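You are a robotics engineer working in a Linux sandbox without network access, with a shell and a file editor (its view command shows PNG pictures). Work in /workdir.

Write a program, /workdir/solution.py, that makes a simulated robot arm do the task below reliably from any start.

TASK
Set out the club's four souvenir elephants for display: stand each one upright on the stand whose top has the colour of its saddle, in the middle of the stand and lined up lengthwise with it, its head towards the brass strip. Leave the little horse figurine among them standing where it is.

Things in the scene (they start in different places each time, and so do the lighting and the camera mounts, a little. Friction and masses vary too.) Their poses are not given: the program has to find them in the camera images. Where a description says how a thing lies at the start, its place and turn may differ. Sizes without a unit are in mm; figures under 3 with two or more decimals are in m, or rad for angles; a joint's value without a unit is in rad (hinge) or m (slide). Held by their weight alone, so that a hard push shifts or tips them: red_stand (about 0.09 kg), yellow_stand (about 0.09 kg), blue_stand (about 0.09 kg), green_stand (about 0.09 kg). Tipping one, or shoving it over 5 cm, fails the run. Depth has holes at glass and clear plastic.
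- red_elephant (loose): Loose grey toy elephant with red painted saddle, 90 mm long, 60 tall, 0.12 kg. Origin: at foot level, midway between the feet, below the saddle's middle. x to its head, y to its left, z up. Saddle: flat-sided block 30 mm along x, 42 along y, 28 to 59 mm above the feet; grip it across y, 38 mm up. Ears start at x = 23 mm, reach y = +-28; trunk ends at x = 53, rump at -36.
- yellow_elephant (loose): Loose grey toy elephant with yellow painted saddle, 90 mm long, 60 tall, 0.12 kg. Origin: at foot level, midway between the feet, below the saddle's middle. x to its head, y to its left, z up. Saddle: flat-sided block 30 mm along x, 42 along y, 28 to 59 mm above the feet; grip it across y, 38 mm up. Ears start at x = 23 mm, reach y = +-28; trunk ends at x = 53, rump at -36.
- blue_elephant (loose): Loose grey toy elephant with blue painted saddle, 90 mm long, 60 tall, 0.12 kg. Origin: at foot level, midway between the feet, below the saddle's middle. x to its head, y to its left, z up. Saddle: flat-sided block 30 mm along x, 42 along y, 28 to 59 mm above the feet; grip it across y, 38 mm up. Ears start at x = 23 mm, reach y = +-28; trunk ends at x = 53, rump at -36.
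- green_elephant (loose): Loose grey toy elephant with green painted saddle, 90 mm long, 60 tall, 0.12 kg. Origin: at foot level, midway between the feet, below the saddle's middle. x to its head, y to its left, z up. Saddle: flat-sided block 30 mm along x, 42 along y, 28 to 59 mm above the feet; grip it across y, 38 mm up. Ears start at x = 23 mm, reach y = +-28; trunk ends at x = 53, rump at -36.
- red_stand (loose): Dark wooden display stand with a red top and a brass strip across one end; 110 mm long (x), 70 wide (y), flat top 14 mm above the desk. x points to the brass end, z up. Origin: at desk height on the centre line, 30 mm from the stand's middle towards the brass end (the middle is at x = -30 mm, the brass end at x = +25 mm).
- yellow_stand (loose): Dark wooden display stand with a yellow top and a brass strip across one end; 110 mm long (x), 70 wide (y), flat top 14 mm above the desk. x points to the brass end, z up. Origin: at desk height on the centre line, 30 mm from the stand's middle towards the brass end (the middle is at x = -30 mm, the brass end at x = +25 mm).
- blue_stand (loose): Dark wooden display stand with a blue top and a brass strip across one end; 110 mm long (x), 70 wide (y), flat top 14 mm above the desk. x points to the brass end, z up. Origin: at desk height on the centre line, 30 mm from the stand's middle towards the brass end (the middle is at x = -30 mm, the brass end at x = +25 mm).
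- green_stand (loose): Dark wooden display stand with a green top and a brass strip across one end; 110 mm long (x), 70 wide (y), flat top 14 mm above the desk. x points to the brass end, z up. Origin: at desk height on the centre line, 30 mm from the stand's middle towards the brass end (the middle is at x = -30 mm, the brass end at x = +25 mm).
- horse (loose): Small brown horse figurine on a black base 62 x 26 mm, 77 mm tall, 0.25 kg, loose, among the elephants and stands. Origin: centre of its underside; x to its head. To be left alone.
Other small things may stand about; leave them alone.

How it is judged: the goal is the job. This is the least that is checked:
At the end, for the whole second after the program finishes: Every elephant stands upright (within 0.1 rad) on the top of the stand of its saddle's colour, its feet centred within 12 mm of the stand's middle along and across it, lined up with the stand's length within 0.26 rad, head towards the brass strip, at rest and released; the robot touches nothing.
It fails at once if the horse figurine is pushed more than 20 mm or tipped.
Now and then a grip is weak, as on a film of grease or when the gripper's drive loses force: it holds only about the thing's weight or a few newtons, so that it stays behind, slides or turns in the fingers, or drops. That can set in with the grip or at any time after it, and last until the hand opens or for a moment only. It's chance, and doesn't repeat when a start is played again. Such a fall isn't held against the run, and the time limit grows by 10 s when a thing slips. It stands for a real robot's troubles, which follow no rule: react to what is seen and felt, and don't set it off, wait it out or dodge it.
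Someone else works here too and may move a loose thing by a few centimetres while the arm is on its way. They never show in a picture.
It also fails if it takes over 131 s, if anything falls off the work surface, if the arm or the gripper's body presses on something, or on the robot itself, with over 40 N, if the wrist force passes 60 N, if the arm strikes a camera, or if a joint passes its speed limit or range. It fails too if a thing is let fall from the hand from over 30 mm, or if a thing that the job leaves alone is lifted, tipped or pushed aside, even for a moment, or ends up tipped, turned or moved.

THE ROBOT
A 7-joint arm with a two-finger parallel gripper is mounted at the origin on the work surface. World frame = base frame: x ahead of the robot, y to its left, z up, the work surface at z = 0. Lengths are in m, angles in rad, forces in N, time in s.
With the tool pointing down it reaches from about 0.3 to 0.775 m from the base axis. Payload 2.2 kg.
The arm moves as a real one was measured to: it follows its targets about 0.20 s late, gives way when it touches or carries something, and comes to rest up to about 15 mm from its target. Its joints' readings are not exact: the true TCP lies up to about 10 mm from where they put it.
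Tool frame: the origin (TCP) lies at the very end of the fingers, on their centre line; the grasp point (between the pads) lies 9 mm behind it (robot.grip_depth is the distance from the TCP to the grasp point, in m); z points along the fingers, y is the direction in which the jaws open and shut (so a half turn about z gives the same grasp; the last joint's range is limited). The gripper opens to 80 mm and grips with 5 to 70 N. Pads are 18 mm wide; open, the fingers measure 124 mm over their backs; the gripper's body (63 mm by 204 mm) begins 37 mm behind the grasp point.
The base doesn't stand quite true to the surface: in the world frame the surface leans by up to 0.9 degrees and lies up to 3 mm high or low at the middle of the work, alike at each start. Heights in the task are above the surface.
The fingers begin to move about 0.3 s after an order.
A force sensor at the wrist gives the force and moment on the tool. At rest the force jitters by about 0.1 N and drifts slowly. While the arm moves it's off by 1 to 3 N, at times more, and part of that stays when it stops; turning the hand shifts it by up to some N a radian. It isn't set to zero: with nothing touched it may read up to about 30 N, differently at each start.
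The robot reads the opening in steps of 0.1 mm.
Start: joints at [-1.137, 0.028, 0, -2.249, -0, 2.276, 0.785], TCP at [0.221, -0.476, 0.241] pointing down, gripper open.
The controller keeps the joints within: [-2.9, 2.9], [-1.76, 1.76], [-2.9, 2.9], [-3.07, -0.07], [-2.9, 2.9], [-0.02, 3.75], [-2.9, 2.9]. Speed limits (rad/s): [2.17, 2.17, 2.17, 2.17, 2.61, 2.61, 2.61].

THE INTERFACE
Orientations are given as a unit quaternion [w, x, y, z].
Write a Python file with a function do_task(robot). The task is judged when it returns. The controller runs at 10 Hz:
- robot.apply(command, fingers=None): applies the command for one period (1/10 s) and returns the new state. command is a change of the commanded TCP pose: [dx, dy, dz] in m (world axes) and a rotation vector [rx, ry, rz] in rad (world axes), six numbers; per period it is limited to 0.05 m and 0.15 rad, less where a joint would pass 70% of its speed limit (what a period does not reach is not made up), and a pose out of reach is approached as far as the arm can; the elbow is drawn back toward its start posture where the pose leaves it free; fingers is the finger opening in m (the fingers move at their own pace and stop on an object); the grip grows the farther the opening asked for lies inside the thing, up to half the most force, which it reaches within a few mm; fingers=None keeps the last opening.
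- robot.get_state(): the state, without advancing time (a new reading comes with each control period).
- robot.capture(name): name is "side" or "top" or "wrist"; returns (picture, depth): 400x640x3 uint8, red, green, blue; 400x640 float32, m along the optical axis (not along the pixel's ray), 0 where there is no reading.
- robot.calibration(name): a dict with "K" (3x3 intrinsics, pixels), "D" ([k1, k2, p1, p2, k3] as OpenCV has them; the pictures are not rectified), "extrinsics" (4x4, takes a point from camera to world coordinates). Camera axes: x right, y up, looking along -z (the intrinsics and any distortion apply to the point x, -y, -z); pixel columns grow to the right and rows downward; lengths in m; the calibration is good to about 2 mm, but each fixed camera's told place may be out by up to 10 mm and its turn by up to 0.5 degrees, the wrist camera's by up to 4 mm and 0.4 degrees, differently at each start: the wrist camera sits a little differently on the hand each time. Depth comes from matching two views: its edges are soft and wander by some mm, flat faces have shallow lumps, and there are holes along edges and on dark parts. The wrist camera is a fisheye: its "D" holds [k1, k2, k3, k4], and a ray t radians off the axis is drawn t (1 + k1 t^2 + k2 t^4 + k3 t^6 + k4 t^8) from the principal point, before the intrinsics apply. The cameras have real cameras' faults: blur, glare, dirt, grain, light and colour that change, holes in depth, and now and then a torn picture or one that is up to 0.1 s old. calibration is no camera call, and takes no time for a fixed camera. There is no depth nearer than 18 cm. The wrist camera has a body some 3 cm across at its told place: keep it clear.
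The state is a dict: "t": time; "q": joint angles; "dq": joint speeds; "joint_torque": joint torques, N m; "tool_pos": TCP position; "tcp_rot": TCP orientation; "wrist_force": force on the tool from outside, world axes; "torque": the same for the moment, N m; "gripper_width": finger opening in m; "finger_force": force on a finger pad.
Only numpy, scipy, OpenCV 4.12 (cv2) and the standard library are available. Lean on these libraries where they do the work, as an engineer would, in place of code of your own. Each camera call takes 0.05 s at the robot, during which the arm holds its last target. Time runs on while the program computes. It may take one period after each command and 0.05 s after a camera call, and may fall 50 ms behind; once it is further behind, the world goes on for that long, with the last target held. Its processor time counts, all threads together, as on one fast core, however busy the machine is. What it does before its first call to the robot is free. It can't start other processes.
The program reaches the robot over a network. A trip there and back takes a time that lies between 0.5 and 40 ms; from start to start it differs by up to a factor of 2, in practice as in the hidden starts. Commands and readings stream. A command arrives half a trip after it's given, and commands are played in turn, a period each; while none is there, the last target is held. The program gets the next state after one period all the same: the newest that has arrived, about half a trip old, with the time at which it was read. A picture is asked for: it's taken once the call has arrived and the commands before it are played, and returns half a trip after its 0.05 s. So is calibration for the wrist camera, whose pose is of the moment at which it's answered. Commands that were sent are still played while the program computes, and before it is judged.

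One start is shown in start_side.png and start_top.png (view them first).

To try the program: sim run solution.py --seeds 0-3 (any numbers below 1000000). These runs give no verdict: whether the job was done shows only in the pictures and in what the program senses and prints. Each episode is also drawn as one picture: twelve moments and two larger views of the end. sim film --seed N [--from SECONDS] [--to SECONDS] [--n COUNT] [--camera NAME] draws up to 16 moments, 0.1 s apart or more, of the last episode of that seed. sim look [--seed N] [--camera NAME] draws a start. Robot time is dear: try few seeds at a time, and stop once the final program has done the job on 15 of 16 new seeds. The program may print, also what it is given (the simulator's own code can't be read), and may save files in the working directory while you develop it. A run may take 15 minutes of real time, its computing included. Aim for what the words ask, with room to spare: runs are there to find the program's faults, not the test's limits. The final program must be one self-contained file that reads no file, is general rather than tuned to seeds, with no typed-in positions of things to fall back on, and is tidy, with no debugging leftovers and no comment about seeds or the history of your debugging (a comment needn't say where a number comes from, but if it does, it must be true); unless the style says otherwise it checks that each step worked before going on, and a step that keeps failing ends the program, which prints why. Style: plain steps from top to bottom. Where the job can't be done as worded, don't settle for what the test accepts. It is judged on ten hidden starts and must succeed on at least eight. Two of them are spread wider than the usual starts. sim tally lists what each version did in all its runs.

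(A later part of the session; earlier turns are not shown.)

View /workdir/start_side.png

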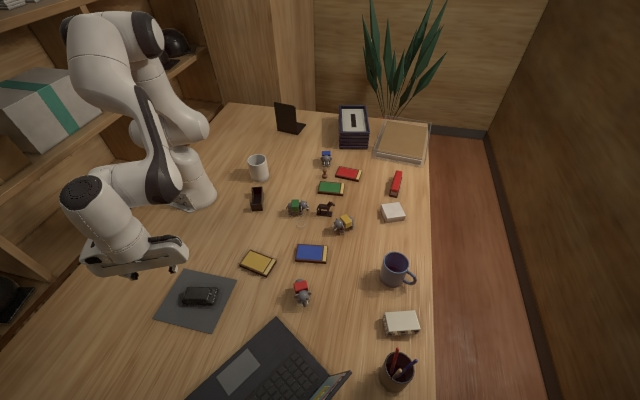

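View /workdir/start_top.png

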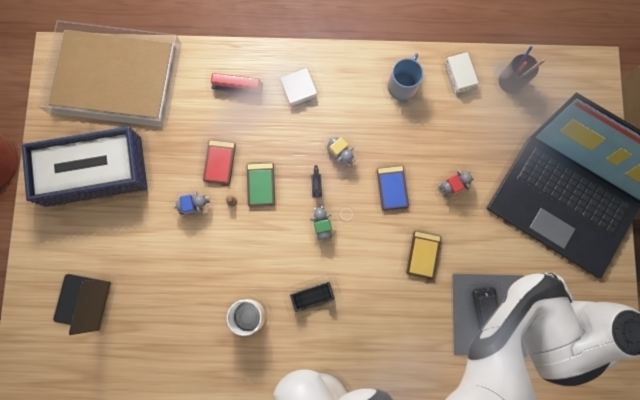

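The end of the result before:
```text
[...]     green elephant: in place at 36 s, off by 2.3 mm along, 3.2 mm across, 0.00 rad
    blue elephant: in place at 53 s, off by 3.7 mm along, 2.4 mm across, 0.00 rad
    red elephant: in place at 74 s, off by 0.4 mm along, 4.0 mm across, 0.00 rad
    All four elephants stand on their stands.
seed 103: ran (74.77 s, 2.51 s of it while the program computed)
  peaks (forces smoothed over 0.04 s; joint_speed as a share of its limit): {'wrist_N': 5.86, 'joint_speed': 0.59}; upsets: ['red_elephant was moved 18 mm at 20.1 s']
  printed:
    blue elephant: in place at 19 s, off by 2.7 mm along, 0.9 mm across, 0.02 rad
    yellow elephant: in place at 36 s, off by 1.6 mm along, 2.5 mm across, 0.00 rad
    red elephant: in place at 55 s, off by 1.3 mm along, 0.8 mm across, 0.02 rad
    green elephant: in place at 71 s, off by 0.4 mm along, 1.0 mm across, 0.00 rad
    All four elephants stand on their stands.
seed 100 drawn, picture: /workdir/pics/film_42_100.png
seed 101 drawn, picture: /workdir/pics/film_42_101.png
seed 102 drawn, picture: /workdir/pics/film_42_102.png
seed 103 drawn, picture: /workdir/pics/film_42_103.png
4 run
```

```bash
cd /workdir && ls -la pics | tail -8 && md5sum solution.py && python3 -c "
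import cv2,numpy as np
ims=[cv2.imread(f'pics/film_42_{s}.png')[675:] for s in range(100,104)]
cv2.imwrite('end_a.png',np.vstack(ims))
print(ims[0].shape)"; cat solution.py
```

View /workdir/end_a.png

```text
-rw-r--r-- 1 agent agent  332484 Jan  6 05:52 look_2.png
-rw-r--r-- 1 agent agent  302073 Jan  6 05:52 look_3.png
-rw-r--r-- 1 agent agent  279974 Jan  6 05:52 look_4.png
-rw-r--r-- 1 agent agent  272636 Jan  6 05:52 look_5.png
-rw-r--r-- 1 agent agent  360192 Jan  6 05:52 look_6.png
-rw-r--r-- 1 agent agent  302158 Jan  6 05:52 look_7.png
-rw-r--r-- 1 agent agent 1419510 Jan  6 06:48 part_0_12.png
-rw-r--r-- 1 agent agent 1355502 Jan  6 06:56 part_1_12.png
56d60ae0f6a364d5e8995d4872c59896  solution.py
(450, 1200, 3)
"""Stand each souvenir elephant on the stand of its saddle's colour.

The top camera surveys the desk while the arm is out of the way. The wrist camera then measures
each elephant and stand from close by, just before the hand gets there, and checks the result.
Things are found by their shape in depth, named by their colour and located by their outlines.

Lengths are in m, angles in rad. A thing's pose is (x, y, yaw); heights are above the desk.
"""
from collections import Counter, namedtuple

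import cv2
import numpy as np
from scipy import ndimage
from scipy.spatial.transform import Rotation

cv2.setNumThreads(1)

# The things
COLOURS = ("red", "yellow", "blue", "green")
SADDLE_TOP = 0.059
SADDLE_WIDTH = 0.042
FLANK_TOP = 0.044                   # height of the saddle's side when an elephant has fallen over
LEG_SPAN = 0.058                    # over a front and a hind leg
STAND_TOP = 0.014
WOOD = np.array([1.22, 1.0, 0.77])  # the desk's red, green and blue in neutral light

# The robot
GRIP_DEPTH = 0.009                  # from the TCP back to the grasp point
CAMERA_AHEAD = 0.075                # from the grasp point out to the wrist camera
WRIST_RANGE = 2.68                  # the part of the last joint's range that is planned with
LINKS = [(0, 0.333, 0), (0, 0, -np.pi / 2), (0, 0.316, np.pi / 2), (0.0825, 0, np.pi / 2),
         (-0.0825, 0.384, -np.pi / 2), (0, 0, np.pi / 2), (0.088, 0, np.pi / 2)]  # modified DH: a, d, twist
SLACK = np.array([0.004, 0.007, 0.004, 0.005, 0, 0.015, 0.012])  # how far to lead each joint against friction
LEVERS = np.array([1, 1, 1, 0.1, 0.1])                           # weigh a hand pose's angles against its place

# The work
LOOKING = 0.21                      # grasp point's height at which the wrist camera has depth on an elephant
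HOVERING = 0.09                     # grasp point's height with the fingertips just above an elephant
CLEAR = 0.125                       # grasp point's height at which the empty hand clears the things about
LIFT = 0.112                        # height at which an elephant's feet are carried
RELEASE = 0.058                     # opening that lets go of a saddle
WIDE = 0.073                        # opening that goes round two legs
SWING = 0.68                        # the hand's lean before and after standing up a fallen elephant
FIRM = 20.0                         # least finger force of a sound grip, N
ROUNDS = 6                          # surveys before giving up
TRIES = 4                           # visits to an elephant after one survey

# Maps of a thing's surroundings, seen from above
CELL = 0.0015
MAP_CELLS = 160

View = namedtuple("View", "picture calibration desk points")
Shape = namedtuple("Shape", "points heights top saddle hide")
# level: the height of what it rests on; side: 0 if upright, else the sign of y towards its back
Thing = namedtuple("Thing", "pose level side clarity")
# flip: 0 with the wrist camera over the head, pi with it over the rump
Grip = namedtuple("Grip", "clearance height opening lean flip yaw")
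Job = namedtuple("Job", "colour elephant grip stand around_stand")


class StepFailed(Exception):
    """A step did not work. The hand opens and the elephant is looked for again."""


# ---------------------------------------------------------------- geometry

def wrap(angle):
    return (angle + np.pi) % (2 * np.pi) - np.pi


def turn(yaw):
    return np.array([[np.cos(yaw), -np.sin(yaw)], [np.sin(yaw), np.cos(yaw)]])


def distance(a, b):
    return np.linalg.norm(a[:2] - b[:2])


def grid(*axes):
    """All combinations of the values on the axes, one to a row."""
    return np.stack(np.meshgrid(*axes, indexing="ij"), -1).reshape(-1, len(axes))


def desk_z(desk, xy):
    return xy @ desk[:2] + desk[2]


def in_work_area(points):
    radius = np.hypot(points[..., 0], points[..., 1])
    return (radius > 0.27) & (radius < 0.81) & (points[..., 0] > 0.15)


# ---------------------------------------------------------------- pictures

def pixel_rays(calibration):
    """Every pixel's ray in camera axes, of unit depth; NaN far off the axis."""
    pixels = grid(np.arange(400.0), np.arange(640.0))[:, None, ::-1].copy()
    model = cv2.fisheye if len(calibration["D"]) == 4 else cv2
    xy = model.undistortPoints(pixels, calibration["K"], calibration["D"]).reshape(400, 640, 2)
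    xy[np.linalg.norm(xy, axis=2) > 1.6] = np.nan
    return np.dstack([xy[..., 0], -xy[..., 1], -np.ones((400, 640))]).astype(np.float32)


def project(calibration, points):
    """The pixels at which world points are drawn."""
    pose, K, D = calibration["extrinsics"], calibration["K"], calibration["D"]
    local = (points - pose[:3, 3]) @ pose[:3, :3] * [1, -1, -1]
    if len(D) == 4:
        return cv2.fisheye.distortPoints((local[:, :2] / local[:, 2:])[:, None], K, D)[:, 0]
    return cv2.projectPoints(local, np.zeros(3), np.zeros(3), K, D)[0][:, 0]


def fit_desk(points):
    """The desk's plane, z = a x + b y + c."""
    points = points[in_work_area(points) & (np.abs(points[..., 2]) < 0.035)]
    terms = np.c_[points[:, :2], np.ones(len(points))]
    desk = np.array([0, 0, np.median(points[:, 2])])
    for band in (0.010, 0.006, 0.004, 0.003, 0.003):
        near = np.abs(points[:, 2] - terms @ desk) < band
        desk = np.linalg.lstsq(terms[near], points[near, 2], rcond=None)[0]
    return desk


def balance(picture):
    """Scale the colours so that the desk, which fills most of the picture, looks as in neutral light."""
    wood = np.median(picture[100:260:4, 160:480:4].reshape(-1, 3), axis=0)
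    return picture.astype(np.float32) * (WOOD / np.maximum(wood, 1)).astype(np.float32)


def look(arm, name, desk=None, frames=1):
    """A picture with the x, y and height of each pixel. Too near for depth, the desk's plane must be given."""
    shots = [arm.robot.capture(name) for _ in range(frames)]
    calibration = arm.robot.calibration(name)
    picture, depth = shots[0] if frames == 1 else (np.median(stack, axis=0) for stack in zip(*shots))
    depth = cv2.medianBlur(depth.astype(np.float32), 3)
    pose = calibration["extrinsics"].astype(np.float32)
    points = (arm.rays[name] * np.where(depth > 0, depth, np.nan)[..., None]) @ pose[:3, :3].T + pose[:3, 3]
    if desk is None:
        desk = fit_desk(points[::4, ::4])
    points[..., 2] -= desk_z(desk, points[..., :2])
    # Leave out the arm and large holes, with the stray depth along their outlines.
    blank = cv2.erode((~(points[..., 2] < 0.14)).astype(np.uint8), np.ones((11, 11), np.uint8))
    points[cv2.dilate(blank, np.ones((17, 17), np.uint8)) > 0] = np.nan
    return View(balance(picture), calibration, desk, points)


def tints(picture):
    """For each colour, how strongly every pixel shows it: about 0 for grey, 0.3 for the paint."""
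    red, green, blue = cv2.split(np.log(picture + 0.3))
    warm, sunny = red - green, (red + green) / 2 - blue
    return {"red": warm - 0.4 * np.abs(sunny), "yellow": sunny - 1.5 * np.abs(warm - 0.04),
            "blue": -sunny, "green": np.minimum(sunny, 0) - warm}


def any_tint(picture):
    return np.maximum.reduce(list(tints(picture).values()))


def points_near(view, centre, reach):
    points = view.points.reshape(-1, 3)
    return points[(np.abs(points[:, 0] - centre[0]) < reach) & (np.abs(points[:, 1] - centre[1]) < reach)]


def picture_map(view, centre, height):
    """The picture as seen from straight above, true for what lies at the given height."""
    steps = (np.arange(0, MAP_CELLS, 4) + 1.5 - MAP_CELLS / 2) * CELL
    xy = centre + grid(steps, steps)
    pixels = project(view.calibration, np.c_[xy, desk_z(view.desk, xy) + height])
    pixels = cv2.resize(pixels.reshape(len(steps), len(steps), 2).astype(np.float32), (MAP_CELLS, MAP_CELLS))
    return cv2.remap(view.picture, pixels, None, cv2.INTER_LINEAR, borderMode=cv2.BORDER_REPLICATE)


def height_map(view, centre):
    """The height in each map cell. Small gaps take the nearest reading, hidden ground the lowest one about."""
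    points = points_near(view, centre, (MAP_CELLS / 2 - 1) * CELL)
    cells = np.rint((points[:, :2] - centre) / CELL + MAP_CELLS / 2).astype(int)
    heights = np.full((MAP_CELLS, MAP_CELLS), -1, np.float32)
    np.maximum.at(heights, tuple(cells.T), points[:, 2])
    gap, nearest = ndimage.distance_transform_edt(heights == -1, return_indices=True)
    heights = cv2.medianBlur(heights[tuple(nearest)], 3)
    return np.where(gap > 1.5, ndimage.minimum_filter(heights, 9), heights)


def sample(image, poses, template):
    """A map's values under a template's points, a row for each pose (taken from the map's centre)."""
    poses, (x, y) = np.atleast_2d(poses).astype(np.float32), template.astype(np.float32).T
    cos, sin = np.cos(poses[:, 2:]), np.sin(poses[:, 2:])
    rows = (poses[:, :1] + cos * x - sin * y) / CELL + MAP_CELLS / 2
    columns = (poses[:, 1:2] + sin * x + cos * y) / CELL + MAP_CELLS / 2
    return cv2.remap(image, columns, rows, cv2.INTER_LINEAR, borderMode=cv2.BORDER_REPLICATE)


def edge_steps(image, poses, middle, half_length, half_width, gap):
    """A map's mean fall across a rectangle's front, back, left and right edge, for each pose."""
    spread = np.linspace(-0.85, 0.85, 11)

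    def outline(out):
        ends = grid([half_length + out, -half_length - out], spread * half_width)
        sides = grid([half_width + out, -half_width - out], spread * half_length)[:, ::-1]
        return np.vstack([ends, sides]) + [middle, 0]

    fall = sample(image, poses, outline(-gap)) - sample(image, poses, outline(gap))
    return fall.reshape(-1, 4, len(spread)).mean(axis=2)


def best_pose(score, start, shift, swing, shifts=7, swings=7):
    """The best-scoring pose on a grid about the start."""
    steps = np.linspace(-shift, shift, shifts)
    poses = start + grid(steps, steps, np.linspace(-swing, swing, swings))
    return poses[np.argmax(score(poses))]


def raised_spots(view, low, high, size, near):
    """The places of the most compact, colourful patches between two heights, anywhere or near a place."""
    x, y, heights = cv2.split(view.points)
    between = (heights > low) & (heights < high) & in_work_area(view.points)
    span = int(size * view.calibration["K"][0, 0] / view.calibration["extrinsics"][2, 3]) | 1
    strength = cv2.blur(between * (0.7 + np.clip(any_tint(view.picture), 0, 0.3)), (span, span))
    strength -= 0.7 * cv2.blur((heights > low).astype(np.float32), (4 * span + 1, 4 * span + 1))
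    if near is not None:
        strength -= 3 * np.hypot(x - near[0], y - near[1])
    strength = np.where(between, strength, 0).astype(np.float32)
    spots = []
    while len(spots) < (14 if near is None else 4) and strength.max() > 0.1:
        row, column = np.unravel_index(strength.argmax(), strength.shape)
        spots.append(view.points[row, column, :2].astype(float))
        cv2.circle(strength, (int(column), int(row)), int(1.5 * span), 0, -1)
    return spots


def name_colour(picture, pose, painted, plain):
    """The colour by which a template's painted points differ most from its plain ones, and by how much."""
    contrast = {colour: np.median(sample(tint, pose, painted)) - np.median(sample(tint, pose, plain))
                for colour, tint in tints(picture).items()}
    return max(contrast.items(), key=lambda item: item[1])


def clearest(fits):
    """The clearest thing of each colour, one to a place."""
    things = {}
    for colour, thing in sorted(filter(None, fits), key=lambda fit: -fit[1].clarity):
        if all(distance(thing.pose, other.pose) > 0.04 for other in things.values()):
            things.setdefault(colour, thing)
    return things


# ---------------------------------------------------------------- finding elephants

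def dome(x, y, centre, radii):
    """The height of an ellipsoid's top over each point, 0 beside it."""
    inside = 1 - ((x - centre[0]) / radii[0]) ** 2 - ((y - centre[1]) / radii[1]) ** 2
    return np.where(inside > 0, centre[2] + radii[2] * np.sqrt(np.abs(inside)), 0)


def upright_shape():
    """A standing elephant, drawn in mm."""
    x, y = grid(np.arange(-48, 61, 4), np.arange(-32, 33, 4)).T
    heights = np.max([59 * ((np.abs(x) < 15) & (np.abs(y) < 21)),     # saddle
                      dome(x, y, (-2, 0, 36), (34, 22, 19)),          # body
                      dome(x, y, (33, 0, 43), (17, 17, 17)),          # head
                      dome(x, y, (26, 0, 43), (4, 28, 12)),           # ears
                      dome(x, y, (48, 0, 30), (6, 7, 8))], axis=0)    # trunk
    saddle, hide = grid([-8, 0, 8], [-12, 0, 12]), grid([-24, 28, 34, 40], [-6, 0, 6])
    return Shape(np.c_[x, y] / 1000, heights / 1000, SADDLE_TOP, saddle / 1000, hide / 1000)


def fallen_shape(side):
    """An elephant on its side, drawn in mm about a point 30 mm from its soles."""
    x, y = grid(np.arange(-44, 61, 4), np.arange(-36, 37, 4)).T
    flank = np.max([21 * ((np.abs(x) < 15) & (y > -2) & (y < 29)),                       # saddle
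                    dome(x, y, (-2, 6, 0), (34, 19, 20)),                                # body
                    dome(x, y, (33, 14, 0), (16, 16, 17)),                               # head
                    dome(x, y, (26, 14, 16), (4, 12, 12)),                               # ear
                    dome(np.abs(x), 0, (20, 0, 12), (9, 1, 9)) * (np.abs(y + 15) < 15),  # legs
                    dome(x, y, (47, -6, 0), (6, 13, 6))], axis=0)                        # trunk
    heights = np.where(flank > 0, flank + 23 + 0.15 * x, 0)  # the lower ear props the head up
    saddle, hide = grid([-8, 0, 8], [6, 14, 22]), np.vstack([grid([-20, 20], [-18, -10]), grid([34, 40], [14])])
    scale = np.array([1, side]) / 1000
    return Shape(np.c_[x, y] * scale, heights / 1000, FLANK_TOP, saddle * scale, hide * scale)


SHAPES = {0: upright_shape(), 1: fallen_shape(1), -1: fallen_shape(-1)}


def fit_shape(shape, heights, paint):
    """The pose at which a shape fits maps of height and paint best, and its misfit as a share of its height."""
    def misfit(poses):
        return np.abs(sample(heights, poses, shape.points) - shape.heights.astype(np.float32)).mean(axis=1)

    def score(poses):
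        contrast = sample(paint, poses, shape.saddle).mean(axis=1) - sample(paint, poses, shape.hide).mean(axis=1)
        return 0.01 * contrast - misfit(poses)

    pose = best_pose(score, np.zeros(3), 0.024, np.pi, 9, 21)
    pose = best_pose(score, pose, 0.004, 0.18, 5, 7)
    pose = best_pose(lambda poses: -misfit(poses), pose, 0.002, 0.06, 5, 5)
< truncated lines 307-568 >
... -0.34], [0, np.pi]):
        if lean and min(grips)[1].clearance > 0.012:
            break
        yaw, last_yaw = (nearest_yaw(thing.pose, thing.pose[2] + flip) for thing in (elephant, stand))
        if (abs(wrap(yaw - elephant.pose[2] - flip)) > 0.03
                or not (can_lean(elephant.pose, yaw, lean) and can_lean(stand.pose, last_yaw, lean))):
            continue
        askew = abs(wrap(last_yaw - stand.pose[2] - flip)) > 0.08  # a second grip then has to line it up
        effort = 3 * abs(lean) + 3 * askew + 0.2 * (abs(yaw - present_yaw) + abs(last_yaw - yaw))
        for height in (0.042, 0.046, 0.050, 0.054, 0.058):
            at_stand = clearance(around_stand, STAND_TOP + height, RELEASE, lean, flip)
            for opening in (0.056, 0.062, 0.068):
                room = min(at_stand, clearance(around_elephant, elephant.level + height, opening, lean, flip))
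                risk = 10 * np.exp(-room / 0.005) + ((height - 0.042) / 0.013) ** 2 + ((0.068 - opening) / 0.014) ** 2
                grips.append((risk + effort, Grip(room, height, opening, lean, flip, yaw)))
    return min(grips)[1]


def free_place(survey, elephant, hand, leans):
    """The bare place nearest the hand, and a yaw there, with room for the hand at each of the leans."""
    places = grid(np.arange(0.30, 0.66, 0.03), np.arange(-0.42, 0.43, 0.03))
    places = places[np.abs(np.linalg.norm(places, axis=1) - 0.52) < 0.12]
    for xy in sorted(places, key=lambda place: distance(place, hand)):
        ground = points_near(survey, xy, 0.065)
        ground = ground[np.linalg.norm(ground[:, :2] - elephant.pose[:2], axis=1) > 0.06]
        if len(ground) < 500 or (ground[:, 2] > 0.008).sum() > 10:
            continue
        points = obstacles(survey, np.r_[xy, 0], elephant)
        for yaw in hand[3] + np.array(sorted(np.arange(-2.5, 2.6, 0.5), key=abs)):
            turned = np.c_[points[:, :2] @ turn(yaw), points[:, 2]]
            if all(can_lean(xy, yaw, lean) and clearance(turned, 0.018, WIDE, lean) > 0.015 for lean in leans):
                return xy, yaw
    raise StepFailed("there is no free place to stand it up")


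# ---------------------------------------------------------------- the steps

def park(arm, side):
    """Swing the arm to one side, out of the top camera's sight of the work."""
    x, y, _, yaw, _ = arm.target
    bearing = np.copysign(1.25, side)
    arm.rise(CLEAR + 0.03)
    arm.move(np.r_[turn(bearing) @ [0.48, 0], 0.26, yaw + bearing - np.arctan2(y, x), 0], 0.5)
    arm.step(arm.target)


def inspect(arm, colour, xy, yaw):
    """Measure an elephant with the wrist camera nearly straight above it, following it if it has moved."""
    for _ in range(2):
        arm.rise(CLEAR)
        arm.move(np.r_[xy - turn(yaw) @ [0.05, 0], LOOKING, yaw, 0], 0.5)
        arm.settle()
        view = look(arm, "wrist")
        elephant = find_elephants(view, xy).get(colour)
        if elephant is not None:
            if distance(elephant.pose, xy) < 0.045:
                break
            xy = elephant.pose[:2]
    if elephant is None:
        return view, None
    saddle = np.r_[turn(elephant.pose[2]) @ [0, elephant.side * 0.0135], 0]
    top, half_width = SHAPES[elephant.side].top, 0.0155 if elephant.side else SADDLE_WIDTH / 2
    pose, _ = fit_saddle(view, colour, elephant.pose + saddle, elephant.level + top, 0.006, half_width)
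    return view, elephant._replace(pose=pose - saddle)


def grasp(arm, goal, width, speed):
    """Lower the open fingers, stopping if the hand meets anything, and close them on something that wide."""
    unloaded = arm.state["wrist_force"]
    for target in arm.path(goal, speed):
        arm.step(target)
        if np.linalg.norm(arm.state["wrist_force"] - unloaded) > 5:
            raise StepFailed("the hand met something on the way down")
    arm.settle(0.003)
    arm.fingers(0.0)
    if abs(arm.state["gripper_width"] - width) > 0.004:
        raise StepFailed("the fingers did not close on it as planned")


def carry(arm, goal, speed):
    for target in arm.path(goal, speed):
        arm.step(target)
        if arm.state["gripper_width"] < 0.012:
            raise StepFailed("it slipped out of the fingers")


def set_down(arm, goal, margin, overrun, opening):
    """Lower the elephant, slowly from a margin above the goal, until it is felt to touch, and let go."""
    carry(arm, goal + [0, 0, margin, 0, 0], 0.14)
    arm.settle(0.004)
    unloaded = arm.state["wrist_force"][2]
    while (arm.state["wrist_force"][2] - unloaded < 2.0
           and arm.pose[2] > goal[2] - overrun and arm.target[2] > goal[2] - 0.02):
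        arm.step(arm.target - [0, 0, 0.002, 0, 0])
    arm.step(np.r_[arm.target[:2], arm.pose[2] - 0.002, arm.target[3:]], opening, correct=False)
    arm.fingers(opening)


def grip_saddle(arm, colour, elephant, grip, desk):
    """Look once more from just above the elephant, and grip it. Returns where it stood."""
    beside = turn(grip.yaw) @ [0, -arm.side_bias]
    tight = grip.clearance < 0.012
    arm.move(above(elephant.pose[:2] + beside, desk, elephant.level + HOVERING, grip.yaw, grip.lean),
             0.18, grip.opening)
    arm.settle(0.003 if tight else 0.02)
    pose, contrast = fit_saddle(look(arm, "wrist", desk), colour, elephant.pose, elephant.level + SADDLE_TOP, 0.010)
    if distance(pose, elephant.pose) > 0.008 or contrast < 0.05:
        raise StepFailed("it is no longer where it was measured")
    yaw = grip.yaw + (pose[2] - elephant.pose[2]) / 2
    goal = above(pose[:2] + beside, desk, elephant.level + grip.height, yaw, grip.lean)
    grasp(arm, goal, SADDLE_WIDTH, 0.04 if tight else 0.08)
    return pose


def has_slid(arm, colour, gripped, saddle, top):
    """Whether the saddle shows elsewhere than when it was gripped, in two wrist pictures running."""
    for _ in range(2):
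        now = gripped._replace(picture=balance(arm.robot.capture("wrist")[0]))
        pose, contrast = fit_saddle(now, colour, saddle, top, 0.010)
        if distance(pose, saddle) < 0.005 and contrast > 0.04:
            return False
    return True


def look_at_stand(arm, colour, stand, flip):
    """Measure the stand past the held elephant; again from higher up if it is not where it was."""
    z, _, lean = arm.target[2:]
    for extra in (0.009, 0.06):
        yaw = nearest_yaw(stand.pose, stand.pose[2] - flip)
        lookout = stand.pose[:2] - turn(yaw) @ [CAMERA_AHEAD - 0.005 + 0.12 * max(-lean, 0), 0]
        carry(arm, np.r_[lookout, z + extra + 0.17 * max(lean, 0), yaw, lean], 0.3)
        arm.settle()
        view = look(arm, "wrist")
        seen = find_stands(view, stand.pose).get(colour)
        if seen is not None and distance(seen.pose, stand.pose) < 0.03:
            break
        stand = seen or stand
    return seen, view.desk


def move_elephant(arm, colour, elephant, grip, stand, desk):
    """Take an upright elephant to the middle of its stand."""
    # Grip it. Closing centres and aligns the saddle between the pads; note how it sits there.
    stood = grip_saddle(arm, colour, elephant, grip, desk)
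    start, hand, top = arm.target, arm.pose, elephant.level + SADDLE_TOP
    ahead = ((stood[:2] - hand[:2]) @ turn(hand[3]))[0]
    height = hand[2] - desk_z(desk, stood[:2]) - elephant.level
    gripped = look(arm, "wrist", desk)
    expected = np.r_[hand[:2] + turn(hand[3]) @ [ahead, arm.side_bias], hand[3] + grip.flip]
    saddle, _ = fit_saddle(gripped, colour, expected, top, 0.010)
    arm.side_bias = np.clip(((saddle[:2] - hand[:2]) @ turn(hand[3]))[1], -0.005, 0.005)

    # Lift it, and put it back if the grip is not sound.
    lifted = above(start, desk, LIFT + height, start[3], grip.lean)
    for target in arm.path(lifted, 0.15):
        arm.step(target)
        if arm.state["finger_force"] < FIRM:
            break
    if arm.state["finger_force"] < FIRM or has_slid(arm, colour, gripped, saddle, top):
        set_down(arm, start, min(0.03, arm.target[2] - start[2]), 0.001, grip.opening)
        raise StepFailed("the grip was weak, so it was put back")

    # Find the stand.
    stand, desk = look_at_stand(arm, colour, stand, grip.flip)
    if stand is None:
        carry(arm, lifted, 0.3)
        set_down(arm, start, 0.03, 0.001, grip.opening)
        raise StepFailed("the wrist camera does not see its stand, so it was put back")

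    # Set it down; if it has slid, its feet may touch early.
    yaw = nearest_yaw(stand.pose, stand.pose[2] - grip.flip)
    xy = stand.pose[:2] - turn(yaw) @ [ahead, arm.side_bias]
    carry(arm, above(xy, desk, LIFT + height, yaw, grip.lean), 0.2)
    margin = 0.03 if has_slid(arm, colour, gripped, saddle, top) else 0.008
    set_down(arm, above(xy, desk, STAND_TOP + height, yaw, grip.lean), margin, 0.006, RELEASE)


def stand_up(arm, colour, surveyed, survey):
    """Grip a fallen elephant across its upper legs and swing it onto its feet in a free place.

    Where the hand has no room to lean over it, it is first moved as it lies. Returns where it then is.
    """
    xy = surveyed.pose[:2]
    yaw = wrist_angle(xy, 0) - wrap(2 * wrist_angle(xy, surveyed.pose[2] + np.pi / 2)) / 2
    for _ in range(2):
        # Measure the legs, and see how far the hand can lean towards the elephant's back.
        view, elephant = inspect(arm, colour, xy, yaw)
        if elephant is None or not elephant.side:
            break
        back = elephant.pose[2] + elephant.side * np.pi / 2
        yaw += wrap(2 * (back - yaw)) / 2
        swing = np.copysign(SWING, np.cos(back - yaw))
        legs = np.r_[elephant.pose[:2] - turn(back) @ [0.020, 0] - turn(yaw) @ [0, arm.side_bias], yaw]
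        tops = sample(height_map(view, legs[:2]), [0, 0, yaw], grid([-0.005, 0, 0.005], [-0.02, 0.02]))
        height = tops.reshape(3, 2).max(axis=0).mean() - 0.005
        around = obstacles(view, legs, elephant)
        lean = next((lean for lean in (swing, 0)
                     if can_lean(legs, yaw, lean) and clearance(around, height, WIDE, lean) > 0.004), None)
        if lean is None:
            raise StepFailed("it has fallen where there is no room for the hand")
        grip = above(legs, view.desk, height, yaw, lean)
        xy, last_yaw = free_place(survey, surveyed, grip, [-swing] if lean else [swing, -swing])

        # Grip the legs, and set it down with the hand leaning the other way.
        arm.move(np.r_[grip[:2], CLEAR, yaw, lean], 0.2, WIDE)
        arm.move(grip + [0, 0, 0.035, 0, 0], 0.15)
        arm.settle(0.003)
        grasp(arm, grip, LEG_SPAN, 0.08)
        carry(arm, above(grip, view.desk, LIFT + 0.045, yaw, lean), 0.15)
        carry(arm, np.r_[xy, arm.target[2], last_yaw, -lean], 0.25)
        goal = above(xy, view.desk, 0.016 if lean else height - elephant.level, last_yaw, -lean)
        set_down(arm, goal, 0.012, 0.007, WIDE)
        arm.move(arm.target - np.r_[orientation(arm.target).apply([0, 0, 0.05]), 0, 0], 0.12)
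        xy, yaw = xy + turn(last_yaw) @ [np.copysign(0.02, swing), 0], last_yaw
        if lean:
            break
    return xy


def set_out(arm, job, survey):
    """Work on one elephant until the wrist camera sees it standing in its place."""
    colour, xy, yaw = job.colour, job.elephant.pose[:2], job.grip.yaw
    if job.elephant.side:
        print(f"{colour} elephant: it has fallen over; standing it up")
        xy = stand_up(arm, colour, job.elephant, survey)
        yaw = arm.target[3]
    for moves_left in reversed(range(TRIES)):
        view, elephant = inspect(arm, colour, xy, yaw)
        if elephant is None or elephant.side:
            raise StepFailed("the wrist camera does not see it standing")
        off = misplacement(elephant, find_stands(view, xy).get(colour) if elephant.level else None)
        if (off < [0.008, 0.008, 0.15]).all():
            print(f"{colour} elephant: in place at {arm.state['t']:.0f} s, off by {off[0] * 1000:.1f} mm along, "
                  f"{off[1] * 1000:.1f} mm across, {off[2]:.2f} rad")
            return
        if not moves_left:
            raise StepFailed(f"it is not in place after {TRIES - 1} tries")
        grip = choose_grip(view, elephant, job.stand, job.around_stand, yaw)
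        if grip.clearance < -0.002:
            raise StepFailed("there is no room for the hand")
        if abs(grip.yaw - yaw) > 0.3:
            arm.move(np.r_[elephant.pose[:2], LOOKING, grip.yaw, 0], 0.5)
        try:
            move_elephant(arm, colour, elephant, grip, job.stand, view.desk)
        except StepFailed as failure:
            print(f"{colour} elephant: {failure}")
            arm.fingers(grip.opening)
        xy, yaw = arm.target[:2], arm.target[3]


def do_task(robot):
    arm = Arm(robot)
    elephants, stands, done, failures, reasons = {}, {}, set(), Counter(), {}
    for _ in range(ROUNDS):
        # Survey the desk. An elephant that is not seen in its place gets a visit, even if it was done.
        last_check = len(done) == len(COLOURS)
        survey = look(arm, "top", frames=3)
        seen_elephants, seen_stands = find_elephants(survey), find_stands(survey)
        elephants.update(seen_elephants)
        stands.update(seen_stands)
        done = {colour for colour in done
                if (misplacement(seen_elephants.get(colour), seen_stands.get(colour)) < [0.013, 0.013, 0.3]).all()}
        known = elephants.keys() & stands.keys()

        # A fallen elephant goes first, then those with the most room, which makes room for the others.
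        jobs = []
        for colour in sorted(known - done):
            elephant, stand = elephants[colour], stands[colour]
            around_stand = obstacles(survey, stand.pose, elephant)
            grip = choose_grip(survey, elephant, stand, around_stand, 0)
            jobs.append(Job(colour, elephant, grip, stand, around_stand))
        jobs.sort(key=lambda job: (not job.elephant.side, failures[job.colour], -job.grip.clearance))

        # Set them out. After a failure the desk may have changed, so it is surveyed anew.
        for job in jobs:
            try:
                set_out(arm, job, survey)
            except StepFailed as failure:
                print(f"{job.colour} elephant: {failure}")
                failures[job.colour] += 1
                reasons[job.colour] = failure
                arm.fingers(max(arm.state["gripper_width"], RELEASE))
                break
            done.add(job.colour)
            elephants[job.colour] = job.stand._replace(level=STAND_TOP)
        if last_check and len(done) == len(COLOURS):
            print("All four elephants stand on their stands.")
            return

        # The arm starts on the right, so what has not been seen may lie hidden there.
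        park(arm, arm.target[1] if len(known) == len(COLOURS) else 1)

    for colour in sorted(set(COLOURS) - done):
        print(f"Stopped with the {colour} elephant not set out: {reasons.get(colour, 'it or its stand was not found')}")
```

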